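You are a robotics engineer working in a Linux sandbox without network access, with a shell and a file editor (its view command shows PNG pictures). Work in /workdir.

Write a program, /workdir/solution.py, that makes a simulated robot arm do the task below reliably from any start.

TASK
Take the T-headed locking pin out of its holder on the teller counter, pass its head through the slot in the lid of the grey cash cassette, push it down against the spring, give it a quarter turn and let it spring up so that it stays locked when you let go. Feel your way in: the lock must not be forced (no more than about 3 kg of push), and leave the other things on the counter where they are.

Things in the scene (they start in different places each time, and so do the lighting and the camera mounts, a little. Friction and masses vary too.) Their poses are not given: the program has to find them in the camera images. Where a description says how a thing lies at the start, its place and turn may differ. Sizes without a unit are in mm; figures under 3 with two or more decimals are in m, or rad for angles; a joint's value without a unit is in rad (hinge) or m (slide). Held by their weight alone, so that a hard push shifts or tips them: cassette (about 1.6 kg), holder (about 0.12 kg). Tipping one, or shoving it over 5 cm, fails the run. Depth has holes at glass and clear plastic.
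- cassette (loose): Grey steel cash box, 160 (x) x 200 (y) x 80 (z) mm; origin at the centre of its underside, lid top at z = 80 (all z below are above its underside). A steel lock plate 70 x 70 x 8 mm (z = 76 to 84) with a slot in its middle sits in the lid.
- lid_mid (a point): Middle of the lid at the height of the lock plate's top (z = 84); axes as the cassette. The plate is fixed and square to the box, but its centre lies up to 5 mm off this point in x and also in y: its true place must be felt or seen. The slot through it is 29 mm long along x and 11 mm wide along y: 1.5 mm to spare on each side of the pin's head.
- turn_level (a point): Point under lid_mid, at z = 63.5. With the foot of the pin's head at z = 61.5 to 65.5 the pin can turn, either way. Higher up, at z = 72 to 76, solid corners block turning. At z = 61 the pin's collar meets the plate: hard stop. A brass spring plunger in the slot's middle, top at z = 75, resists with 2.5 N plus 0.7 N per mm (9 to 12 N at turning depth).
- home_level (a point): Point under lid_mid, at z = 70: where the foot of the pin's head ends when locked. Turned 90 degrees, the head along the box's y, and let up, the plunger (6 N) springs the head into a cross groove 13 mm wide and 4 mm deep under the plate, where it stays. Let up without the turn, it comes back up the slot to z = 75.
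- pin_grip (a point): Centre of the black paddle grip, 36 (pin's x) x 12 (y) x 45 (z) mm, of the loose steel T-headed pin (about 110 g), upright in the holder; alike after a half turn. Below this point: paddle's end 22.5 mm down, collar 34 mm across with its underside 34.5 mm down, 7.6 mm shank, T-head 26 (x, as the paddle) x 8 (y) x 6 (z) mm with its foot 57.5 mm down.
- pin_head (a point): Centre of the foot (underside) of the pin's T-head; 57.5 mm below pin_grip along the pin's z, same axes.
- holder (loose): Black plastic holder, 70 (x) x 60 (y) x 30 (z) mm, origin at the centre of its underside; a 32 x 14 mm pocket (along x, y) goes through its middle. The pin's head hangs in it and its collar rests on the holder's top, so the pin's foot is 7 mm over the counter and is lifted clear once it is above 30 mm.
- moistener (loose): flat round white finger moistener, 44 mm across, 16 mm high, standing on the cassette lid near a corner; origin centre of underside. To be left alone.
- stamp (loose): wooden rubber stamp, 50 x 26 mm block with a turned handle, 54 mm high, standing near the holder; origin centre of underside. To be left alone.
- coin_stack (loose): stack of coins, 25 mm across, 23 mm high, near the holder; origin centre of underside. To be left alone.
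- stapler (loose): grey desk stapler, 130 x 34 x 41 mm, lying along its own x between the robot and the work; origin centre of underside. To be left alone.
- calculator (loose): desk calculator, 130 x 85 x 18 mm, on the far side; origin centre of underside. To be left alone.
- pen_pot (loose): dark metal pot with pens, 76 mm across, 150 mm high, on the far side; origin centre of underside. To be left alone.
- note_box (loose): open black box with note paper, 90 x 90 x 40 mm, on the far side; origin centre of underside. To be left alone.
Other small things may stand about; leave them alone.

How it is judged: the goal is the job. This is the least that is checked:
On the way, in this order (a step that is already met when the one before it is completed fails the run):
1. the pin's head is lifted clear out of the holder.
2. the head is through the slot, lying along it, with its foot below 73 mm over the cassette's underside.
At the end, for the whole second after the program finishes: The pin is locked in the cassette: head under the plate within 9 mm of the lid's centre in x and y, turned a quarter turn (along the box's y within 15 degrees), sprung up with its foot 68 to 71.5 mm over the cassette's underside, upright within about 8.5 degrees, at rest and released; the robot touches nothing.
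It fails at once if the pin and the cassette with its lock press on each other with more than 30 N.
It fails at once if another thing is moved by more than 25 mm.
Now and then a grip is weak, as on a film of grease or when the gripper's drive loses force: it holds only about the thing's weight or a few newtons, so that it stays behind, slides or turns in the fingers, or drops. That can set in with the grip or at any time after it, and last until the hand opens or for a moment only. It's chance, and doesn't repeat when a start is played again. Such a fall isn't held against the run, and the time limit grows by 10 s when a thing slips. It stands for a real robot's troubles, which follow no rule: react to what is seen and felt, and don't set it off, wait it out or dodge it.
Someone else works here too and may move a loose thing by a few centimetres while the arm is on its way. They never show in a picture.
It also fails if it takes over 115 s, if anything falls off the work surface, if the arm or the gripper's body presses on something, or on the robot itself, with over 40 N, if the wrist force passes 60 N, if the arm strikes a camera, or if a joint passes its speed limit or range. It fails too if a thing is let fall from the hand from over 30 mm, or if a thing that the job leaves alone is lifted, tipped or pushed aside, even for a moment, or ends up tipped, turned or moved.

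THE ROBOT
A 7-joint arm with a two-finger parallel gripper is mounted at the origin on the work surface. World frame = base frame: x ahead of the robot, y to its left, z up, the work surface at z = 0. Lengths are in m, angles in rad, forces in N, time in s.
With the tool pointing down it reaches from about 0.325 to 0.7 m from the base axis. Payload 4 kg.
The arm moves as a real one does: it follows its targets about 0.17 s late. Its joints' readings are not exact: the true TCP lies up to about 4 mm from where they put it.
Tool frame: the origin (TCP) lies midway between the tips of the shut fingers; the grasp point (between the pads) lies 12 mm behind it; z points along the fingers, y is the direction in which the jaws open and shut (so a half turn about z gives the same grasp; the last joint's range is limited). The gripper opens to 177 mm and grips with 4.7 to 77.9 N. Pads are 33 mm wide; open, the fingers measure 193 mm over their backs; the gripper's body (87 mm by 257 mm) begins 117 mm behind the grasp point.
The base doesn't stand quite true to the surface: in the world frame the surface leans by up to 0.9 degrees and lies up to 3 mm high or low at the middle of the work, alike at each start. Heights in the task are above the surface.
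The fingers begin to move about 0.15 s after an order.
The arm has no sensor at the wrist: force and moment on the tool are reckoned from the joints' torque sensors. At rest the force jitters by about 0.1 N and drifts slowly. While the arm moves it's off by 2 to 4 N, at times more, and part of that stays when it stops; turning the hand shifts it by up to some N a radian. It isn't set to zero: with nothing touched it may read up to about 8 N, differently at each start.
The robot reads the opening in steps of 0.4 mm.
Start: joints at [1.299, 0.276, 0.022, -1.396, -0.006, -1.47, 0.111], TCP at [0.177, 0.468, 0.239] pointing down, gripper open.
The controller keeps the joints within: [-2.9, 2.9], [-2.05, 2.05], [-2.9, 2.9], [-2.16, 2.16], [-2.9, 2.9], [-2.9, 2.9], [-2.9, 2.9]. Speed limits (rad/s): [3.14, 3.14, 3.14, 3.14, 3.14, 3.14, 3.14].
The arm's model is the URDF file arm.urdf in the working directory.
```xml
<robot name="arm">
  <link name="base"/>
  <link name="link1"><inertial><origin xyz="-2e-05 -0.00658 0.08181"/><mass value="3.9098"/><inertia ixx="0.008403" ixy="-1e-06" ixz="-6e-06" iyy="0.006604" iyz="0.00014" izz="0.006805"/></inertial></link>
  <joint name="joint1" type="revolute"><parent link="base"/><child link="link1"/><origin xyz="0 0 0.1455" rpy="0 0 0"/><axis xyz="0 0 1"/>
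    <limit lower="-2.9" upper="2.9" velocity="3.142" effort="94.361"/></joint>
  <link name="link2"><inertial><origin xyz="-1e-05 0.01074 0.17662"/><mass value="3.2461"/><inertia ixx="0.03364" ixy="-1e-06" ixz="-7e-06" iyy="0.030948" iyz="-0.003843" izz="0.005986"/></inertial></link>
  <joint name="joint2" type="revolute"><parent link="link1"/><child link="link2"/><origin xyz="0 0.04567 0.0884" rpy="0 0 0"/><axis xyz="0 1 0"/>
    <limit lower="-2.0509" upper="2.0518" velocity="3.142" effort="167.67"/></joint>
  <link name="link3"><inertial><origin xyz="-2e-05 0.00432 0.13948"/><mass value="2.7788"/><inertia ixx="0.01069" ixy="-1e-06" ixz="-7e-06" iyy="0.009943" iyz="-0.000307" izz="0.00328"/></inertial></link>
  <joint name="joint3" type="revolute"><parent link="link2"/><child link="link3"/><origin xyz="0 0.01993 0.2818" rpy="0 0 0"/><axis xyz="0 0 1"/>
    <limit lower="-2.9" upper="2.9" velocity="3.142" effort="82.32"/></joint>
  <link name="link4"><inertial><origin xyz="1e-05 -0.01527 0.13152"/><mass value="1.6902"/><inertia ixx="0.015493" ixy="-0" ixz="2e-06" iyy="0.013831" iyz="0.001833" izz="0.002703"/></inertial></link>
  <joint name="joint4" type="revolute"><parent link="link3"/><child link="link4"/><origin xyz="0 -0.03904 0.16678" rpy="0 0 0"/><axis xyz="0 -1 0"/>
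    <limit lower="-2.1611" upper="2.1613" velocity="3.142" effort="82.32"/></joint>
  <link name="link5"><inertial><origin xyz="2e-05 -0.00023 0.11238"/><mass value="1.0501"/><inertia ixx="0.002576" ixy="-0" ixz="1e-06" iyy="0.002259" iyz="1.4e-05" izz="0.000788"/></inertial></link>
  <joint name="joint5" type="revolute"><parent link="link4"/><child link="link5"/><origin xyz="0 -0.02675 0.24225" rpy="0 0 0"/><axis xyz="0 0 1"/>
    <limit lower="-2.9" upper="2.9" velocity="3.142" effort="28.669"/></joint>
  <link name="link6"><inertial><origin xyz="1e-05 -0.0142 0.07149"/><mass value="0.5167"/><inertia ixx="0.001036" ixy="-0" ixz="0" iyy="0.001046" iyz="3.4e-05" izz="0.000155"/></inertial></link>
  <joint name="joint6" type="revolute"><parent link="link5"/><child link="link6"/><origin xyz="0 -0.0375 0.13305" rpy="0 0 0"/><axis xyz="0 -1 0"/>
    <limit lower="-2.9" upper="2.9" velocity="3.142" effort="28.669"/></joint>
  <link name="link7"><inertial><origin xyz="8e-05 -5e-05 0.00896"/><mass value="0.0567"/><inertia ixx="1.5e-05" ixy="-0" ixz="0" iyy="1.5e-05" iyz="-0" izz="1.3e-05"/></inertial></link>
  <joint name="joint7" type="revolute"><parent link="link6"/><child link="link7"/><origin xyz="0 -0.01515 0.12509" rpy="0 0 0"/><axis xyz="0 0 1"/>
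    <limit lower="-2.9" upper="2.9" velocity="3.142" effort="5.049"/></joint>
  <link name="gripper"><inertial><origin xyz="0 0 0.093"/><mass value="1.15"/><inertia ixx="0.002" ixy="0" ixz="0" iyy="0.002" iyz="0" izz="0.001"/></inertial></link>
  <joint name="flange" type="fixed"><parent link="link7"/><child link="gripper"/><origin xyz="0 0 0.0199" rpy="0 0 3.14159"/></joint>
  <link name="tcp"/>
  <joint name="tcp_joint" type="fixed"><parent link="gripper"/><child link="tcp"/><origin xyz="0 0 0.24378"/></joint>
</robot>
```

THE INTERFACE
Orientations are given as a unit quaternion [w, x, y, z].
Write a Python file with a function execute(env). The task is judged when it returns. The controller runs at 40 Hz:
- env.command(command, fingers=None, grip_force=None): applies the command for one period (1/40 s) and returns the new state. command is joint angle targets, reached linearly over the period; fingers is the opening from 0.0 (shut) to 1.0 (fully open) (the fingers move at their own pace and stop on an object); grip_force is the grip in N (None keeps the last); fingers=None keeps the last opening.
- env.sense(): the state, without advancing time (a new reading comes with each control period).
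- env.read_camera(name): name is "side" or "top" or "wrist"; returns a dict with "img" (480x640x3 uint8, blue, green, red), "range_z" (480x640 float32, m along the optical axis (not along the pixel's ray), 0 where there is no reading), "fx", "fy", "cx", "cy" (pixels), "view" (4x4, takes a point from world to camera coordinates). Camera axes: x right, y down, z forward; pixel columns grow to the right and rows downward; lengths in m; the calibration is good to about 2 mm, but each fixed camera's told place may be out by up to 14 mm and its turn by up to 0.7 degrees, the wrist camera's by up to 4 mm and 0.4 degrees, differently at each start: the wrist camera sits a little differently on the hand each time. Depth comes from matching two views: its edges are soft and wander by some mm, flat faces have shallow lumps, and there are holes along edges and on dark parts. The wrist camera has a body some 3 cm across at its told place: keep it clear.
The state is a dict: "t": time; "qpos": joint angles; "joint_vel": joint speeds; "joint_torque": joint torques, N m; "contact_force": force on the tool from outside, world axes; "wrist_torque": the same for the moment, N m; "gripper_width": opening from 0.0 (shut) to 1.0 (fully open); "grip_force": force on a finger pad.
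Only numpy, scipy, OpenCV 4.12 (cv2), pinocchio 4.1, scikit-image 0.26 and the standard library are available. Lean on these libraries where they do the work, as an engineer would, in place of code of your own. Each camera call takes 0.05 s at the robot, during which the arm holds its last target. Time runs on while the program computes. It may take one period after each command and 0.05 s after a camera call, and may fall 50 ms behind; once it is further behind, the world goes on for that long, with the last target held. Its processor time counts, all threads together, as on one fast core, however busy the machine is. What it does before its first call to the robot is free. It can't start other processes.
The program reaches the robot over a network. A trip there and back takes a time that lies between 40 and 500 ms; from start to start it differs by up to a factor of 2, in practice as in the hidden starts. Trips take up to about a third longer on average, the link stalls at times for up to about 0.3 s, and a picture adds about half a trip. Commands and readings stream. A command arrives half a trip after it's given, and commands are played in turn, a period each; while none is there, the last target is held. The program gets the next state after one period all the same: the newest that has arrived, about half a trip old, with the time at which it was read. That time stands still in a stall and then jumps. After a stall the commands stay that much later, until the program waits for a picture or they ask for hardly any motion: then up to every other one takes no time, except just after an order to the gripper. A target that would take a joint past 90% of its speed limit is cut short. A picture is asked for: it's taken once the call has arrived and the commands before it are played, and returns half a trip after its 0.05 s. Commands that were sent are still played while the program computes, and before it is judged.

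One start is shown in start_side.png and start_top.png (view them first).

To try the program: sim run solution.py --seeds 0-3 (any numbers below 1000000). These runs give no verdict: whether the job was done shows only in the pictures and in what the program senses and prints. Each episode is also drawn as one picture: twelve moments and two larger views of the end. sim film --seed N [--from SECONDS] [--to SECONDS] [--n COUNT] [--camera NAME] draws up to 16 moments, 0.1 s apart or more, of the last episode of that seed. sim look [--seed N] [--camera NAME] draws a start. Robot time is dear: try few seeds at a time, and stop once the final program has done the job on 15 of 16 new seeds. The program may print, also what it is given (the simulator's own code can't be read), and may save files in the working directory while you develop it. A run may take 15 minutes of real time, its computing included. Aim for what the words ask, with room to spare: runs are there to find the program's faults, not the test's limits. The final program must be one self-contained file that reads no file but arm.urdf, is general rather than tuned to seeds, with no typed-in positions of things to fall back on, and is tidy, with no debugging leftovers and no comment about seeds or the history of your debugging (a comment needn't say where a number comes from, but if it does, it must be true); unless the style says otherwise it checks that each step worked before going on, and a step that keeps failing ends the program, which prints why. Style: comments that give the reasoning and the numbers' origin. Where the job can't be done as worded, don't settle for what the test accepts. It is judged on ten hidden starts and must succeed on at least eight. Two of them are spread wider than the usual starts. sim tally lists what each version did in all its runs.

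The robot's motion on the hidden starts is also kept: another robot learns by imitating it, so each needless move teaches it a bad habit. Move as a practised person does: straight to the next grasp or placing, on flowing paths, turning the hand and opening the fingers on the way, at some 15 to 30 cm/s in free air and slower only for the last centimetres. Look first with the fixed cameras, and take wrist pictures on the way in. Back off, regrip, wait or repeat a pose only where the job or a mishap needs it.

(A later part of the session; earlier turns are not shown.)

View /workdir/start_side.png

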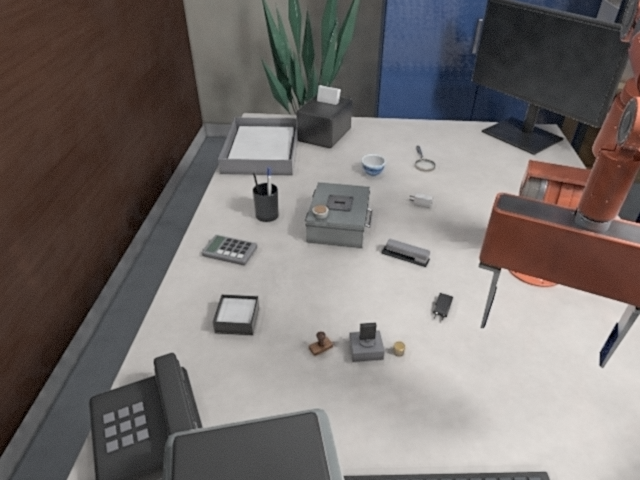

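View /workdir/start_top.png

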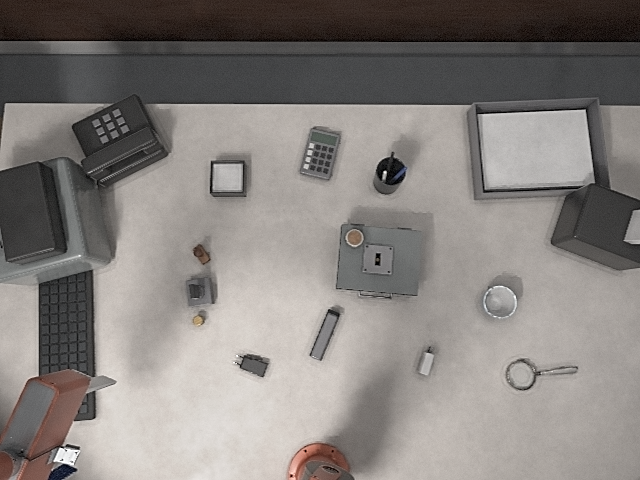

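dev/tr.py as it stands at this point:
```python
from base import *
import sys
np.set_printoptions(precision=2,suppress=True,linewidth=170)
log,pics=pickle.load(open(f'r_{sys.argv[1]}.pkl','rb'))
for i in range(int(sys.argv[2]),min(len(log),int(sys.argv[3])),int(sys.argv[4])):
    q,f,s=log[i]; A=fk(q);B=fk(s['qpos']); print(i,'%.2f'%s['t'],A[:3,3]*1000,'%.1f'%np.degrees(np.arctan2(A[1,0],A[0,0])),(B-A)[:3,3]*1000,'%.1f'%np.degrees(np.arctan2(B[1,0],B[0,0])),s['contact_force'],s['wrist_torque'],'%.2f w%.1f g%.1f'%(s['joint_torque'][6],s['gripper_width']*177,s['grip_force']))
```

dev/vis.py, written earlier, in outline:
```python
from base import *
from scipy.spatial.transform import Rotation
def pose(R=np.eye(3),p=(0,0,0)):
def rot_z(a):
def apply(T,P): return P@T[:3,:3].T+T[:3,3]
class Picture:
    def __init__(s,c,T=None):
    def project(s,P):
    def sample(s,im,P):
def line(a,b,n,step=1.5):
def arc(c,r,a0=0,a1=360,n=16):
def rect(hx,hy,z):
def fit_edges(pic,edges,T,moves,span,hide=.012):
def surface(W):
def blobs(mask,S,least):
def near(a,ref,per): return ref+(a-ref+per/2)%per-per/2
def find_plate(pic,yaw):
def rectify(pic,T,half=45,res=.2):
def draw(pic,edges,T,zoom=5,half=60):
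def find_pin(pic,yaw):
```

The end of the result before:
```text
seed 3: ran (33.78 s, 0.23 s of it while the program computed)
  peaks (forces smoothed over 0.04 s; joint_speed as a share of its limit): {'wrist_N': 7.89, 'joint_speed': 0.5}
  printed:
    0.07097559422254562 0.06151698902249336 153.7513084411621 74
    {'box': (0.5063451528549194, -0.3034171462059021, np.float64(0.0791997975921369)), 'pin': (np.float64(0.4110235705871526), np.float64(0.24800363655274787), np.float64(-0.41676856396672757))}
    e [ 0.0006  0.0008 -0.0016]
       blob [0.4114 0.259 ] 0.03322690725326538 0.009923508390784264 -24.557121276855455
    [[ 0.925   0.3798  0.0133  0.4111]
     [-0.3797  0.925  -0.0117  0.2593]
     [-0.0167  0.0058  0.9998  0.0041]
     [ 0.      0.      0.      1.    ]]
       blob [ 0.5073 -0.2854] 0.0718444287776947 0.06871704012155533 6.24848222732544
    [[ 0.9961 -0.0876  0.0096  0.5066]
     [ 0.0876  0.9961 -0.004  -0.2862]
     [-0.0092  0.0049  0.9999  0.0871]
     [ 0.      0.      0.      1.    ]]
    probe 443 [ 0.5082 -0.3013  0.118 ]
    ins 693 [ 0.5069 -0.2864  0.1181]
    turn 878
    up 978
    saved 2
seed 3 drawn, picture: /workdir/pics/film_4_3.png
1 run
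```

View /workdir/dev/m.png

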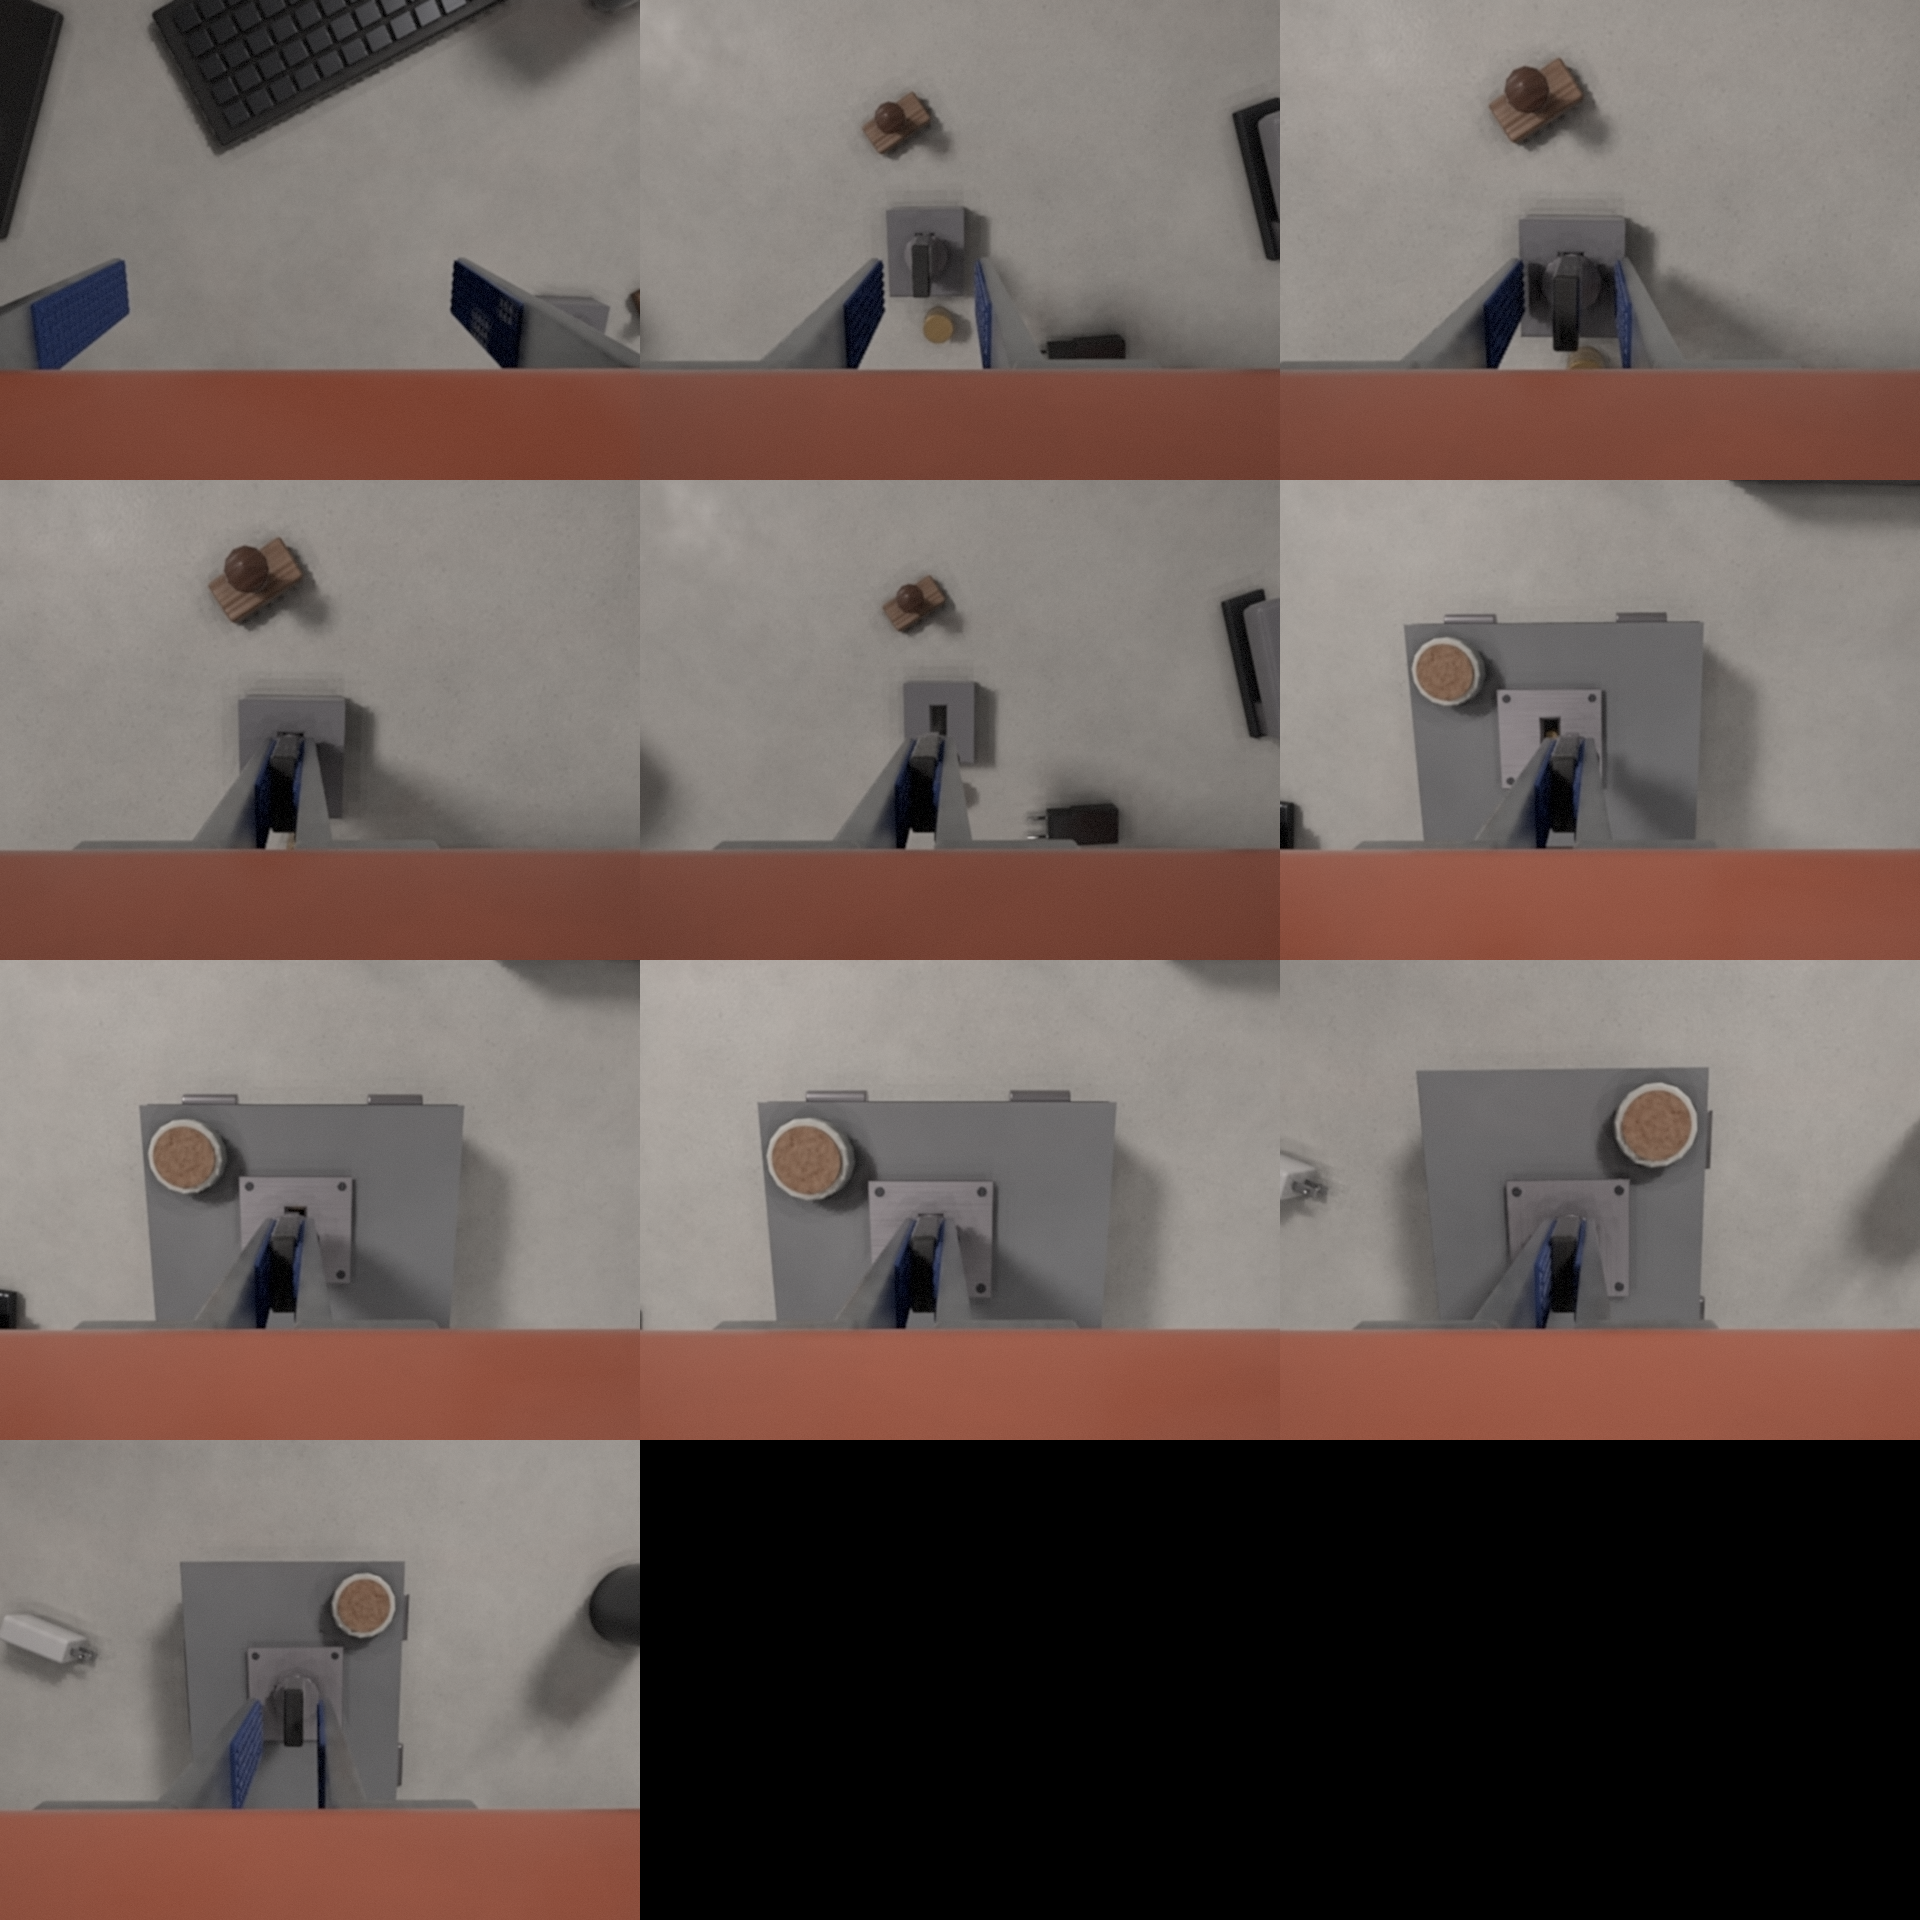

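```bash
cd /workdir/dev; python3 tr.py 2 195 300 4; echo; python3 tr.py 2 440 660 6; echo; python3 tr.py 2 690 1100 6
cat > a.py <<'E'
from vis import *
log,pics=pickle.load(open(f'r_2.pkl','rb')); X=np.linalg.inv(fk(log[0][0]))@np.linalg.inv(pics[0][3]['view'])
R=[];R2=[]
for j in (3,6,8,9):
    c=pics[j][3];p=Picture(c); P=apply(pose(p=-np.array([ 0.0006,0.0008,-0.0016]))@X,p.local)*1000
    hh=cv2.applyColorMap(np.clip(np.nan_to_num((P[...,2]+70)/100)*255,0,255).astype('uint8'),cv2.COLORMAP_TURBO);hh[~np.isfinite(P[...,2])]=0
    R.append(np.vstack([cv2.resize(a[240:370,245:335],None,fx=5,fy=5,interpolation=cv2.INTER_CUBIC) for a in (cv2.convertScaleAbs(c['img'],alpha=2.2),hh)]))
    m=(np.abs(P[...,1])<3)&(np.abs(P[...,0])<12)&(np.abs(P[...,2]+50)<10); print(m.sum(),np.percentile(P[m][:,2],[10,50,90]))
    print(P[250:360:4,285].round(1).tolist())
cv2.imwrite('m.png',np.hstack(R))
E
python3 a.py
```

View /workdir/dev/m.png

```text
195 6.07 [411.58 258.84  42.09] -22.3 [-0.07 -0.1  18.92] -22.3 [1.96 0.33 0.52] [-0.03 -0.18  0.06] 0.21 w49.4 g0.0
199 6.13 [411.58 258.84  42.09] -22.3 [-0.13 -0.13 12.49] -22.3 [1.62 1.1  0.15] [ 0.03 -0.13  0.08] 0.24 w49.4 g0.0
203 6.63 [411.58 258.84  42.09] -22.3 [0.11 0.05 0.17] -22.3 [2.28 0.46 2.18] [-0.06 -0.23  0.07] 0.26 w49.4 g0.0
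207 6.75 [411.58 258.84  42.09] -22.3 [0.08 0.04 0.1 ] -22.3 [2.21 0.46 2.28] [-0.07 -0.23  0.07] 0.22 w49.4 g0.0
211 6.85 [411.58 258.84  42.09] -22.3 [0.06 0.02 0.07] -22.3 [2.04 0.38 2.24] [-0.07 -0.22  0.06] 0.20 w49.4 g0.0
215 6.93 [411.58 258.84  42.09] -22.3 [0.03 0.   0.03] -22.3 [2.11 0.45 2.36] [-0.05 -0.22  0.07] 0.23 w49.4 g0.0
219 7.00 [411.58 258.84  42.09] -22.3 [0.03 0.01 0.03] -22.3 [2.1  0.3  2.32] [-0.06 -0.23  0.07] 0.26 w42.9 g0.0
223 7.14 [411.58 258.84  42.09] -22.3 [ 0.02 -0.01  0.01] -22.3 [1.95 0.35 2.26] [-0.06 -0.22  0.07] 0.22 w16.7 g0.0
227 7.22 [411.58 258.84  42.09] -22.3 [-0.06 -0.13  0.03] -22.3 [2.27 0.22 2.57] [-0.08 -0.22  0.07] 0.20 w12.0 g30.0
231 7.32 [411.58 258.84  42.09] -22.3 [-0.06 -0.13  0.03] -22.3 [2.13 0.18 2.64] [-0.08 -0.24  0.06] 0.19 w12.0 g30.0
235 7.46 [411.58 258.84  42.09] -22.3 [-0.05 -0.13  0.03] -22.3 [2.1 0.1 2.5] [-0.08 -0.25  0.06] 0.18 w12.0 g30.0
239 7.56 [411.58 258.84  42.09] -22.3 [-0.05 -0.14  0.03] -22.3 [2.16 0.13 2.52] [-0.09 -0.25  0.06] 0.20 w12.0 g30.0
243 8.08 [411.58 258.84  43.18] -22.3 [-0.05 -0.13 -1.07] -22.3 [2.2  0.02 2.5 ] [-0.09 -0.25  0.06] 0.24 w12.0 g30.0
247 8.17 [411.58 258.84  49.49] -22.3 [-0.05 -0.13 -7.37] -22.3 [2.2  0.15 2.47] [-0.09 -0.26  0.07] 0.23 w12.0 g30.0
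251 8.28 [411.58 258.84  62.95] -22.3 [ -0.06  -0.13 -20.83] -22.3 [2.25 0.18 2.55] [-0.09 -0.25  0.06] 0.22 w12.0 g30.0
255 8.39 [411.58 258.84  82.69] -22.3 [ -0.06  -0.14 -40.58] -22.3 [2.21 0.05 2.55] [-0.09 -0.26  0.06] 0.21 w12.0 g30.0
259 8.47 [411.58 258.84 106.04] -22.3 [ -0.09  -0.16 -63.9 ] -22.3 [4.02 1.33 0.07] [ 0.12 -0.51  0.06] 0.22 w12.0 g30.0
263 8.57 [411.58 258.84 129.39] -22.3 [ -2.91  -2.53 -82.88] -22.3 [ 2.52  0.9  -3.34] [ 0.05 -0.15  0.1 ] 0.25 w12.0 g30.0
267 8.68 [411.58 258.84 149.14] -22.3 [ -1.7   -1.85 -86.47] -22.3 [ 1.8   0.41 -3.03] [ 0.02 -0.1   0.06] 0.01 w12.0 g30.0
271 8.78 [411.58 258.84 162.59] -22.3 [ -0.13  -0.91 -80.69] -22.3 [ 1.57  0.57 -3.41] [ 0.06 -0.11  0.04] -0.15 w12.0 g30.0
275 8.87 [411.58 258.84 168.91] -22.3 [  0.12  -0.7  -68.56] -22.3 [ 1.   -0.07 -3.65] [ 0.02 -0.01  0.03] -0.09 w12.0 g30.0
279 8.97 [411.58 258.84 170.  ] -22.3 [  0.46  -0.45 -47.27] -22.3 [ 2.18  0.1  -2.77] [ 0.02 -0.09  0.06] -0.10 w12.0 g30.0
283 9.44 [411.69 258.19 170.  ] -22.3 [-0.26  0.49 -1.52] -22.3 [ 0.16 -0.66 -2.82] [-0.03  0.03 -0.02] -0.16 w12.0 g30.0
287 9.60 [412.39 254.03 170.  ] -22.1 [-1.    4.78 -0.6 ] -22.3 [ 0.18 -0.74 -2.58] [-0.05  0.02 -0.01] -0.16 w12.0 g30.0
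291 9.69 [414.1  243.88 170.  ] -21.6 [-2.68 14.99 -0.36] -22.3 [ 0.27 -0.66 -2.62] [-0.05  0.02 -0.01] -0.15 w12.0 g30.0
295 9.80 [417.07 226.27 170.  ] -20.8 [-5.65 32.63 -0.13] -22.2 [ 0.28 -0.56 -2.64] [-0.03  0.02 -0.01] -0.16 w12.0 g30.0
299 9.90 [421.39 200.64 170.  ] -19.5 [-9.02 56.93  0.75] -22.1 [-0.19  0.01 -2.33] [ 0.01  0.05 -0.  ] -0.12 w12.0 g30.0

440 13.88 [ 508.27 -301.33  121.01] 5.0 [-0.03 -0.08  0.13] 5.0 [ 1.62  0.03 -1.63] [-0.03 -0.11  0.01] -0.13 w12.0 g30.0
446 14.03 [ 508.26 -301.33  120.91] 5.0 [ 0.01 -0.05  0.16] 5.0 [ 1.53 -0.08 -1.54] [-0.02 -0.12 -0.  ] -0.12 w12.0 g30.0
452 14.13 [ 508.26 -301.33  120.76] 5.0 [ 0.   -0.04  0.29] 5.0 [ 1.55  0.04 -1.61] [-0.02 -0.1   0.01] -0.18 w12.0 g30.0
458 14.32 [ 508.26 -301.33  120.61] 5.0 [-0.03 -0.01  0.4 ] 5.0 [ 1.54  0.08 -1.57] [-0.03 -0.12  0.02] -0.12 w12.0 g30.0
464 14.46 [ 508.26 -301.33  120.46] 5.0 [-0.07 -0.    0.4 ] 5.0 [ 1.62 -0.05 -1.65] [-0.03 -0.12  0.01] -0.12 w12.0 g30.0
470 14.63 [ 508.26 -301.32  120.31] 5.0 [-0.01 -0.02  0.4 ] 5.0 [ 1.24  0.15 -1.7 ] [-0.02 -0.08  0.01] -0.15 w12.0 g30.0
476 14.78 [ 508.26 -301.32  120.16] 5.0 [-0.   -0.02  0.38] 5.0 [ 1.16  0.14 -1.78] [-0.02 -0.08  0.01] -0.10 w12.0 g30.0
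482 14.93 [ 508.26 -301.32  120.01] 5.0 [-0.01 -0.01  0.38] 5.0 [ 1.19  0.19 -1.7 ] [-0.01 -0.09  0.02] -0.14 w12.0 g30.0
488 14.93 [ 508.25 -301.32  119.86] 5.0 [-0.01 -0.01  0.53] 5.0 [ 1.19  0.19 -1.7 ] [-0.01 -0.09  0.02] -0.14 w12.0 g30.0
494 15.22 [ 508.25 -301.32  119.71] 5.0 [-0.01 -0.01  0.41] 5.0 [ 1.12  0.1  -1.64] [-0.01 -0.08  0.01] -0.15 w12.0 g30.0
500 15.38 [ 508.25 -301.32  119.56] 5.0 [-0.   -0.01  0.51] 5.0 [ 1.19  0.11 -1.6 ] [-0.02 -0.08  0.01] -0.13 w12.0 g30.0
506 15.53 [ 508.25 -301.32  119.41] 5.0 [-0.01 -0.01  0.43] 5.0 [ 1.27 -0.07 -1.86] [-0.02 -0.08  0.  ] -0.17 w12.0 g30.0
512 15.68 [ 508.25 -301.32  119.26] 5.0 [-0.01 -0.01  0.41] 5.0 [ 1.42  0.09 -1.66] [-0.02 -0.1   0.01] -0.11 w12.0 g30.0
518 15.83 [ 508.25 -301.32  119.11] 5.0 [-0.03 -0.05  0.39] 5.0 [ 1.72 -0.12 -1.6 ] [-0.03 -0.13  0.01] -0.13 w12.0 g30.0
524 15.98 [ 508.25 -301.32  118.96] 5.0 [-0.06 -0.13  0.41] 5.0 [ 1.66 -0.21 -1.43] [-0.04 -0.12  0.01] -0.12 w12.0 g30.0
530 16.12 [ 508.24 -301.32  118.81] 5.0 [-0.05 -0.12  0.42] 5.0 [ 1.69 -0.16 -1.61] [-0.03 -0.12 -0.01] -0.12 w12.0 g30.0
536 16.24 [ 508.24 -301.32  118.66] 5.0 [-0.04 -0.11  0.46] 5.0 [ 1.67 -0.06 -1.54] [-0.03 -0.11  0.01] -0.14 w12.0 g30.0
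542 16.41 [ 508.24 -301.32  118.51] 5.0 [-0.05 -0.12  0.43] 5.0 [ 1.5  -0.25 -1.37] [-0.04 -0.12  0.01] -0.10 w12.0 g30.0
548 16.55 [ 508.24 -301.32  118.36] 5.0 [-0.05 -0.12  0.43] 5.0 [ 1.47 -0.19 -1.44] [-0.03 -0.12  0.01] -0.10 w12.0 g30.0
554 16.73 [ 508.24 -301.32  118.21] 5.0 [-0.05 -0.11  0.41] 5.0 [ 1.31 -0.2  -1.6 ] [-0.04 -0.1  -0.01] -0.13 w12.0 g30.0
560 16.86 [ 508.24 -301.32  118.06] 5.0 [-0.05 -0.11  0.42] 5.0 [ 1.12 -0.21 -1.59] [-0.04 -0.08 -0.  ] -0.10 w12.0 g30.0
566 17.02 [ 508.24 -301.32  117.91] 5.0 [-0.05 -0.11  0.4 ] 5.0 [ 1.2  -0.01 -1.39] [-0.03 -0.1   0.  ] -0.11 w12.0 g30.0
572 17.18 [ 508.23 -301.31  117.76] 5.0 [-0.05 -0.11  0.39] 5.0 [ 1.38  0.07 -1.39] [-0.02 -0.1   0.01] -0.10 w12.0 g30.0
578 17.32 [ 508.23 -301.31  117.61] 5.0 [-0.04 -0.13  0.49] 5.0 [ 1.39  0.18 -0.81] [-0.   -0.1   0.01] -0.04 w12.0 g30.0
584 17.48 [ 508.23 -301.31  117.46] 5.0 [-0.04 -0.12  0.61] 5.0 [1.24 0.12 0.08] [ 0.01 -0.1   0.01] -0.06 w12.0 g30.0
590 17.58 [ 508.23 -301.31  117.31] 5.0 [-0.04 -0.12  0.76] 5.0 [1.29 0.2  0.49] [ 0.02 -0.12  0.02] -0.09 w12.0 g30.0
596 17.78 [ 508.23 -301.31  117.16] 5.0 [-0.05 -0.12  0.87] 5.0 [1.35 0.35 2.13] [ 0.04 -0.13  0.02] -0.08 w12.0 g30.0
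602 17.93 [ 508.23 -301.31  117.01] 5.0 [-0.05 -0.12  0.99] 5.0 [1.5  0.55 3.69] [ 0.06 -0.16  0.02] -0.04 w12.0 g30.0
608 18.03 [ 508.23 -301.31  116.86] 5.0 [-0.04 -0.12  1.11] 5.0 [1.13 0.65 5.69] [ 0.13 -0.08  0.02] -0.04 w12.0 g30.0
614 18.23 [ 508.23 -301.31  116.84] 5.0 [-0.05 -0.14  1.11] 5.0 [0.9  0.88 7.23] [ 0.21 -0.01  0.02] -0.05 w12.0 g30.0
620 18.38 [ 508.23 -301.31  116.84] 5.0 [-0.05 -0.14  1.1 ] 5.0 [0.92 0.99 7.93] [0.23 0.03 0.01] -0.07 w12.0 g30.0
626 18.52 [ 508.23 -301.31  116.84] 5.0 [-0.05 -0.13  1.09] 5.0 [0.76 1.03 8.34] [0.25 0.06 0.01] 0.01 w12.0 g30.0
632 18.68 [ 508.23 -301.31  116.84] 5.0 [-0.05 -0.14  1.09] 5.0 [0.8  1.   8.36] [0.25 0.06 0.02] -0.03 w12.0 g30.0
638 18.80 [ 508.23 -301.31  116.84] 5.0 [-0.05 -0.13  1.1 ] 5.0 [0.71 1.01 8.37] [0.25 0.07 0.01] -0.00 w12.0 g30.0
644 18.98 [ 508.23 -301.31  117.48] 5.0 [-0.05 -0.14  0.46] 5.0 [0.69 0.99 8.32] [0.25 0.06 0.01] -0.04 w12.0 g30.0
650 19.13 [ 508.26 -301.33  120.5 ] 5.0 [-0.09 -0.13 -2.57] 5.0 [0.76 1.08 8.36] [0.24 0.06 0.02] 0.01 w12.0 g30.0
656 19.26 [ 508.28 -301.34  122.85] 5.0 [-0.11 -0.12 -4.92] 5.0 [0.72 1.   8.35] [0.24 0.06 0.  ] -0.01 w12.0 g30.0

690 20.13 [ 506.97 -286.39  123.08] 5.0 [ 0.73 -3.76  0.1 ] 5.1 [ 1.48 -0.56 -1.58] [-0.04 -0.1  -0.02] 0.11 w12.0 g30.0
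696 20.65 [ 506.97 -286.39  122.45] 5.0 [-0.28 -0.14  0.62] 5.0 [ 0.44 -0.49 -1.63] [-0.08 -0.02 -0.  ] 0.17 w12.0 g30.0
702 20.80 [ 506.96 -286.39  121.49] 5.0 [0.08 0.27 1.54] 5.0 [ 0.37 -0.19 -1.44] [-0.05 -0.04 -0.  ] 0.16 w12.0 g30.0
708 20.95 [ 506.95 -286.38  120.53] 5.0 [-0.01 -0.03  2.24] 5.0 [ 0.75 -0.01 -1.35] [-0.02 -0.07  0.  ] 0.17 w12.0 g30.0
714 21.06 [ 506.94 -286.38  119.58] 5.0 [ 0.04 -0.06  2.86] 5.0 [ 0.75  0.01 -1.44] [-0.03 -0.07  0.01] 0.14 w12.0 g30.0
720 21.20 [ 506.93 -286.38  118.62] 5.0 [ 0.09 -0.12  3.32] 5.0 [ 0.74  0.04 -1.09] [-0.02 -0.07 -0.01] 0.17 w12.0 g30.0
726 21.37 [ 506.92 -286.37  117.67] 5.0 [ 0.17 -0.15  3.63] 5.0 [ 0.7  -0.23 -0.8 ] [-0.05 -0.09 -0.  ] 0.13 w12.0 g30.0
732 21.55 [ 506.91 -286.37  116.71] 5.0 [ 0.25 -0.19  3.88] 5.0 [ 0.76 -0.5  -0.62] [-0.07 -0.09 -0.01] 0.09 w12.0 g30.0
738 21.67 [ 506.9  -286.36  115.75] 5.0 [ 0.31 -0.2   4.17] 5.0 [ 0.82 -0.37 -0.5 ] [-0.06 -0.11 -0.01] 0.12 w12.0 g30.0
744 21.82 [ 506.89 -286.36  114.8 ] 5.0 [ 0.14 -0.11  3.35] 5.0 [ 1.14 -0.29  0.29] [-0.05 -0.16 -0.  ] 0.14 w12.0 g30.0
750 21.98 [ 506.88 -286.36  113.84] 5.0 [0.17 0.15 2.82] 5.0 [ 1.2  -0.33  0.22] [-0.06 -0.16 -0.01] 0.17 w12.0 g30.0
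756 22.13 [ 506.87 -286.35  112.88] 5.0 [0.21 0.29 2.63] 5.0 [ 1.21 -0.42  0.04] [-0.06 -0.16 -0.01] 0.18 w12.0 g30.0
762 22.30 [ 506.86 -286.35  111.93] 5.0 [0.23 0.34 2.52] 5.0 [ 1.49 -0.23  0.35] [-0.05 -0.19  0.  ] 0.21 w12.0 g30.0
768 22.43 [ 506.85 -286.34  110.97] 5.0 [0.24 0.37 2.65] 5.0 [ 1.11 -0.04  0.53] [-0.04 -0.16  0.01] 0.16 w12.0 g30.0
774 22.59 [ 506.85 -286.34  110.02] 5.0 [0.1  0.17 2.63] 5.0 [ 1.14 -0.23  0.51] [-0.05 -0.16 -0.01] 0.15 w12.0 g30.0
780 22.74 [ 506.84 -286.34  109.06] 5.0 [0.1  0.17 2.63] 5.0 [ 1.43 -0.27  0.7 ] [-0.04 -0.19  0.01] 0.16 w12.0 g30.0
786 22.88 [ 506.83 -286.33  108.1 ] 5.0 [0.05 0.03 2.7 ] 5.0 [1.39 0.06 0.52] [-0.03 -0.19  0.01] 0.13 w12.0 g30.0
792 23.03 [ 506.82 -286.33  107.15] 5.0 [0.04 0.03 2.69] 5.0 [ 1.91 -0.24  0.64] [-0.05 -0.23  0.02] 0.15 w12.0 g30.0
798 23.18 [ 506.81 -286.33  106.19] 5.0 [0.05 0.03 2.82] 5.0 [2.   0.31 2.36] [ 0.05 -0.22  0.02] 0.23 w12.0 g30.0
804 23.33 [ 506.8  -286.32  105.24] 5.0 [ 0.14 -0.11  3.17] 5.0 [2.07 0.29 3.1 ] [ 0.06 -0.17  0.01] 0.21 w12.0 g30.0
810 23.49 [ 506.79 -286.32  104.28] 5.0 [ 0.15 -0.11  3.03] 5.0 [1.91 0.28 3.64] [ 0.05 -0.13  0.02] 0.22 w12.0 g30.0
816 23.64 [ 506.78 -286.31  103.32] 5.0 [ 0.15 -0.12  2.99] 5.0 [1.96 0.39 3.97] [ 0.03 -0.1   0.02] 0.17 w12.0 g30.0
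822 23.77 [ 506.77 -286.31  102.37] 5.0 [ 0.15 -0.12  3.12] 5.0 [1.43 0.35 4.85] [ 0.04 -0.07  0.02] 0.23 w12.0 g30.0
828 23.94 [ 506.76 -286.31  101.41] 5.0 [ 0.15 -0.13  2.95] 5.0 [1.4  0.87 5.94] [ 0.11 -0.08  0.02] 0.17 w12.0 g30.0
834 24.09 [ 506.75 -286.3   100.45] 5.0 [ 0.15 -0.13  2.94] 5.0 [1.45 0.59 6.55] [ 0.07 -0.06  0.02] 0.20 w12.0 g30.0
840 24.24 [ 506.74 -286.3    99.5 ] 5.0 [ 0.16 -0.14  2.94] 5.0 [0.93 0.79 7.21] [ 0.08 -0.01  0.03] 0.19 w12.0 g30.0
846 24.40 [ 506.74 -286.29   98.54] 5.0 [ 0.15 -0.15  2.94] 5.0 [0.78 0.99 7.9 ] [0.08 0.01 0.04] 0.20 w12.0 g30.0
852 24.52 [ 506.73 -286.29   97.59] 5.0 [ 0.16 -0.15  3.24] 5.0 [0.93 0.98 8.33] [0.13 0.04 0.03] 0.18 w12.0 g30.0
858 24.70 [ 506.73 -286.29   97.59] 5.0 [ 0.15 -0.16  2.22] 5.0 [0.75 1.   9.07] [0.15 0.08 0.03] 0.20 w12.0 g30.0
864 24.84 [ 506.73 -286.29   97.59] 5.0 [ 0.15 -0.16  1.42] 5.0 [0.45 1.05 9.16] [0.15 0.15 0.02] 0.20 w12.0 g30.0
870 24.97 [ 506.73 -286.29   97.59] 5.0 [ 0.14 -0.18  0.96] 5.0 [0.48 1.32 9.51] [0.22 0.13 0.03] 0.19 w12.0 g30.0
876 25.12 [ 506.73 -286.29   97.59] 5.0 [ 0.15 -0.18  0.83] 5.0 [0.33 1.53 9.62] [0.22 0.15 0.04] 0.19 w12.0 g30.0
882 25.68 [ 506.73 -286.29   97.59] 5.2 [ 0.15 -0.18  0.82] 5.0 [0.4  1.54 9.75] [0.23 0.15 0.03] 0.20 w12.0 g30.0
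888 25.79 [ 506.73 -286.29   97.59] 6.9 [ 0.15 -0.17  0.82] 5.0 [0.33 1.55 9.83] [0.24 0.16 0.04] 0.23 w12.0 g30.0
894 25.98 [ 506.73 -286.29   97.59] 11.1 [ 0.15 -0.17  0.82] 5.0 [0.35 1.47 9.68] [0.24 0.15 0.03] -0.02 w12.0 g30.0
900 26.14 [ 506.73 -286.29   97.59] 18.3 [ 0.18 -0.19  0.83] 5.7 [0.62 1.75 9.57] [0.22 0.08 0.05] -0.08 w12.0 g30.0
906 26.30 [ 506.73 -286.29   97.59] 28.0 [ 0.4  -0.3   0.83] 8.0 [0.34 1.44 9.01] [0.17 0.07 0.02] -0.15 w12.0 g30.0
912 26.43 [ 506.73 -286.29   97.59] 39.6 [ 0.6  -0.37  0.86] 12.0 [1.34 0.56 9.53] [ 0.09 -0.1   0.01] -0.16 w12.0 g30.0
918 26.60 [ 506.73 -286.29   97.59] 52.1 [ 0.77 -0.44  0.87] 21.1 [1.98 0.81 9.34] [ 0.1  -0.18 -0.  ] -0.19 w12.0 g30.0
924 26.74 [ 506.73 -286.29   97.59] 64.5 [ 0.8  -0.44  0.86] 30.7 [ 1.37 -0.37  8.06] [ 0.02 -0.11 -0.05] -0.21 w12.0 g30.0
930 26.88 [ 506.73 -286.29   97.59] 75.6 [ 0.82 -0.45  0.87] 41.2 [ 1.91 -0.78  9.18] [ 0.02 -0.18 -0.09] -0.21 w12.0 g30.0
936 27.01 [ 506.73 -286.29   97.59] 84.5 [ 0.82 -0.45  0.88] 52.1 [2.24 0.38 8.83] [ 0.1  -0.18 -0.07] -0.21 w12.0 g30.0
942 27.20 [ 506.73 -286.29   97.59] 90.6 [ 0.82 -0.45  0.88] 67.4 [ 1.87 -0.79  8.07] [ 0.02 -0.14 -0.1 ] -0.29 w12.0 g30.0
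948 27.30 [ 506.73 -286.29   97.59] 94.0 [ 0.82 -0.45  0.88] 73.9 [ 0.63 -0.96  7.72] [-0.   -0.04 -0.06] -0.21 w12.0 g30.0
954 27.47 [ 506.73 -286.29   97.59] 95.0 [ 0.81 -0.45  0.87] 83.0 [0.   0.15 7.19] [ 0.04  0.02 -0.01] -0.17 w12.0 g30.0
960 27.65 [ 506.73 -286.29   97.59] 95.0 [ 0.81 -0.45  0.87] 90.1 [ 0.27 -0.65  6.85] [-0.01  0.   -0.03] -0.21 w12.0 g30.0
966 27.78 [ 506.73 -286.29   97.59] 95.0 [ 0.8  -0.46  0.87] 92.9 [ 0.16 -0.93  6.88] [-0.04 -0.   -0.03] -0.18 w12.0 g30.0
972 27.95 [ 506.73 -286.29   97.59] 95.0 [ 0.81 -0.45  0.87] 94.1 [ 0.27 -1.68  7.48] [-0.06  0.01 -0.03] -0.17 w12.0 g30.0
978 28.53 [ 506.73 -286.29   97.59] 95.0 [ 0.81 -0.44  0.87] 94.4 [ 0.22 -1.67  7.41] [-0.06  0.01 -0.03] -0.15 w12.0 g30.0
984 28.70 [ 506.73 -286.29   97.85] 95.0 [ 0.81 -0.45  0.6 ] 94.4 [ 0.18 -1.62  7.41] [-0.06  0.   -0.03] -0.17 w12.0 g30.0
990 28.84 [ 506.74 -286.3    98.87] 95.0 [ 0.79 -0.44 -0.42] 94.4 [ 0.28 -1.6   7.42] [-0.06  0.01 -0.04] -0.20 w12.0 g30.0
996 28.98 [ 506.75 -286.3   100.53] 95.0 [ 0.78 -0.44 -2.08] 94.4 [ 0.22 -1.64  7.41] [-0.06  0.01 -0.04] -0.18 w12.0 g30.0
1002 29.13 [ 506.77 -286.31  102.3 ] 95.0 [ 0.77 -0.42 -3.84] 94.4 [ 0.21 -1.59  7.46] [-0.06  0.01 -0.03] -0.17 w12.0 g30.0
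1008 29.28 [ 506.78 -286.31  103.57] 95.0 [ 0.74 -0.41 -5.11] 94.4 [ 0.4  -1.71  7.39] [-0.09 -0.06 -0.03] -0.20 w12.0 g30.0
1014 29.44 [ 506.79 -286.32  104.06] 95.0 [ 0.75 -0.42 -5.17] 94.4 [ 0.81 -1.52  7.11] [-0.07 -0.09 -0.04] -0.19 w12.0 g30.0
1020 29.58 [ 506.79 -286.32  104.08] 95.0 [ 0.77 -0.42 -4.47] 94.4 [ 1.21 -1.42  6.23] [-0.08 -0.11 -0.06] -0.24 w12.0 g30.0
1026 29.73 [ 506.79 -286.32  104.08] 95.0 [ 0.78 -0.44 -3.96] 94.4 [ 1.25 -1.3   6.04] [-0.07 -0.13 -0.07] -0.23 w12.0 g30.0
1032 29.90 [ 506.79 -286.32  104.08] 95.0 [ 0.8  -0.43 -3.78] 94.4 [ 1.27 -1.23  5.91] [-0.06 -0.13 -0.06] -0.21 w12.0 g30.0
1038 30.02 [ 506.79 -286.32  104.08] 95.0 [ 0.8  -0.44 -3.75] 94.4 [ 1.32 -1.3   6.02] [-0.05 -0.13 -0.07] -0.22 w12.0 g30.0
1044 30.20 [ 506.79 -286.32  104.08] 95.0 [ 0.79 -0.43 -3.75] 94.4 [ 1.29 -1.3   5.95] [-0.06 -0.14 -0.06] -0.23 w12.0 g30.0
1050 30.34 [ 506.79 -286.32  104.08] 95.0 [ 0.8  -0.43 -3.74] 94.4 [ 1.35 -1.3   6.02] [-0.06 -0.14 -0.06] -0.21 w12.0 g30.0
1056 30.50 [ 506.79 -286.32  104.08] 95.0 [-0.85  0.28 -4.08] 94.6 [ 1.31 -2.09 -0.9 ] [-0.18 -0.07 -0.07] -0.22 w25.1 g0.0
1062 30.62 [ 506.79 -286.32  104.08] 95.0 [-2.04  0.81 -3.81] 94.8 [ 1.19 -1.45 -1.63] [-0.14 -0.07 -0.06] -0.22 w29.8 g0.0
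1068 30.78 [ 506.79 -286.32  104.63] 95.0 [-0.98  0.33 -2.51] 94.9 [ 0.72 -0.74 -1.25] [-0.1  -0.03 -0.04] -0.18 w30.1 g0.0
1074 30.89 [ 506.85 -286.34  110.71] 95.0 [-0.6   0.16 -7.65] 94.9 [ 0.51 -0.8  -0.88] [-0.08 -0.01 -0.03] -0.19 w30.1 g0.0
1080 31.10 [ 506.98 -286.4   124.4 ] 95.0 [ -0.41   0.05 -20.42] 95.0 [ 0.56 -0.64 -1.1 ] [-0.07 -0.04 -0.04] -0.22 w30.1 g0.0
1086 31.25 [ 507.15 -286.47  142.04] 95.0 [ -0.62   0.12 -35.93] 95.0 [ 0.6  -0.76 -1.63] [-0.09 -0.03 -0.04] -0.20 w30.1 g0.0
1092 31.38 [ 507.3  -286.53  157.65] 95.0 [ -0.68   0.03 -44.5 ] 95.0 [ 1.08 -0.22 -2.28] [-0.08 -0.05 -0.05] -0.16 w30.1 g0.0
1098 31.55 [ 507.39 -286.57  166.38] 95.0 [ -0.41  -0.23 -37.2 ] 95.0 [ 0.95  0.77 -2.09] [-0.02 -0.04 -0.04] -0.18 w30.1 g0.0
662 [-48.77443716 -47.96604648 -47.15021289]
[[18.3, -3.2, 9.4], [14.3, -3.8, 16.9], [17.4, -2.0, -6.7], [18.3, -1.1, -18.9], [18.6, -0.4, -28.3], [19.3, 0.4, -38.5], [19.3, 0.9, -45.3], [17.9, 0.9, -46.8], [16.3, 1.0, -47.3], [14.3, 0.9, -46.9], [12.6, 0.9, -47.3], [10.8, 0.9, -47.2], [9.0, 0.8, -47.2], [7.5, 0.9, -48.3], [5.5, 0.8, -48.0], [3.4, 0.8, -47.3], [1.8, 0.8, -48.1], [0.3, 0.8, -48.8], [-2.3, 0.7, -47.2], [-3.5, 0.8, -48.7], [-5.7, 0.7, -48.0], [-7.2, 0.7, -49.0], [-9.5, 0.6, -48.1], [-11.0, 0.7, -48.8], [-13.1, 0.6, -48.5], [-18.1, 0.1, -42.1], [-58.3, -6.3, 35.6], [-61.8, -6.4, 36.9]]
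589 [-49.68418246 -48.90784969 -48.06090967]
[[8.0, -6.9, 57.4], [11.2, -4.8, 30.5], [18.1, -1.8, -9.6], [19.1, -0.8, -22.2], [19.1, -0.2, -30.4], [19.2, 0.3, -38.2], [19.3, 0.8, -45.0], [18.5, 1.1, -48.8], [16.5, 1.0, -48.1], [14.7, 1.0, -48.1], [13.4, 1.1, -49.8], [11.1, 0.9, -48.1], [9.4, 0.9, -48.4], [7.5, 0.9, -48.4], [5.5, 0.9, -48.0], [3.9, 0.9, -48.5], [2.3, 0.9, -49.2], [0.7, 0.9, -49.9], [-1.4, 0.8, -49.3], [-3.7, 0.7, -48.1], [-5.2, 0.8, -49.1], [-7.7, 0.6, -47.7], [-8.7, 0.8, -49.9], [-11.0, 0.7, -48.9], [-12.6, 0.7, -49.6], [-14.5, 0.7, -49.6], [-55.4, -5.8, 29.7], [-74.2, -8.4, 61.5]]
541 [-49.82011682 -49.04642735 -48.1293313 ]
[[17.8, -3.4, 12.0], [15.9, -3.2, 9.7], [18.1, -1.8, -9.7], [18.6, -1.0, -20.2], [18.9, -0.3, -29.4], [19.2, 0.3, -38.1], [19.0, 0.8, -44.2], [18.0, 1.0, -47.1], [16.4, 1.0, -47.6], [14.8, 1.0, -48.4], [13.0, 1.0, -48.5], [11.1, 0.9, -48.0], [9.8, 1.0, -49.6], [7.7, 1.0, -48.9], [5.9, 0.9, -49.2], [nan, nan, nan], [nan, nan, nan], [nan, nan, nan], [nan, nan, nan], [-3.2, 0.8, -49.4], [-5.2, 0.8, -49.1], [-7.1, 0.7, -49.1], [-8.7, 0.8, -49.9], [-10.7, 0.7, -49.6], [-12.8, 0.7, -49.1], [nan, nan, nan], [-39.5, -3.2, -2.6], [-50.5, -4.6, 14.4]]
603 [-49.72438284 -48.90654795 -48.03390199]
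[[17.8, -3.4, 12.0], [16.5, -3.0, 7.0], [18.2, -1.8, -9.8], [18.7, -1.0, -20.8], [19.2, -0.2, -30.6], [19.2, 0.3, -38.1], [18.8, 0.7, -43.2], [18.0, 1.0, -46.9], [16.3, 1.0, -47.5], [15.0, 1.1, -49.2], [13.3, 1.1, -49.3], [11.6, 1.1, -49.8], [9.4, 0.9, -48.5], [7.8, 1.0, -49.1], [5.9, 0.9, -48.9], [3.6, 0.8, -47.7], [2.7, 1.0, -50.3], [0.3, 0.8, -48.9], [-1.0, 0.9, -50.3], [nan, nan, nan], [nan, nan, nan], [-7.5, 0.7, -48.1], [-9.1, 0.7, -48.8], [nan, nan, nan], [-12.6, 0.7, -49.6], [-14.9, 0.6, -48.8], [-39.5, -3.2, -2.7], [-50.7, -4.6, 14.8]]
```

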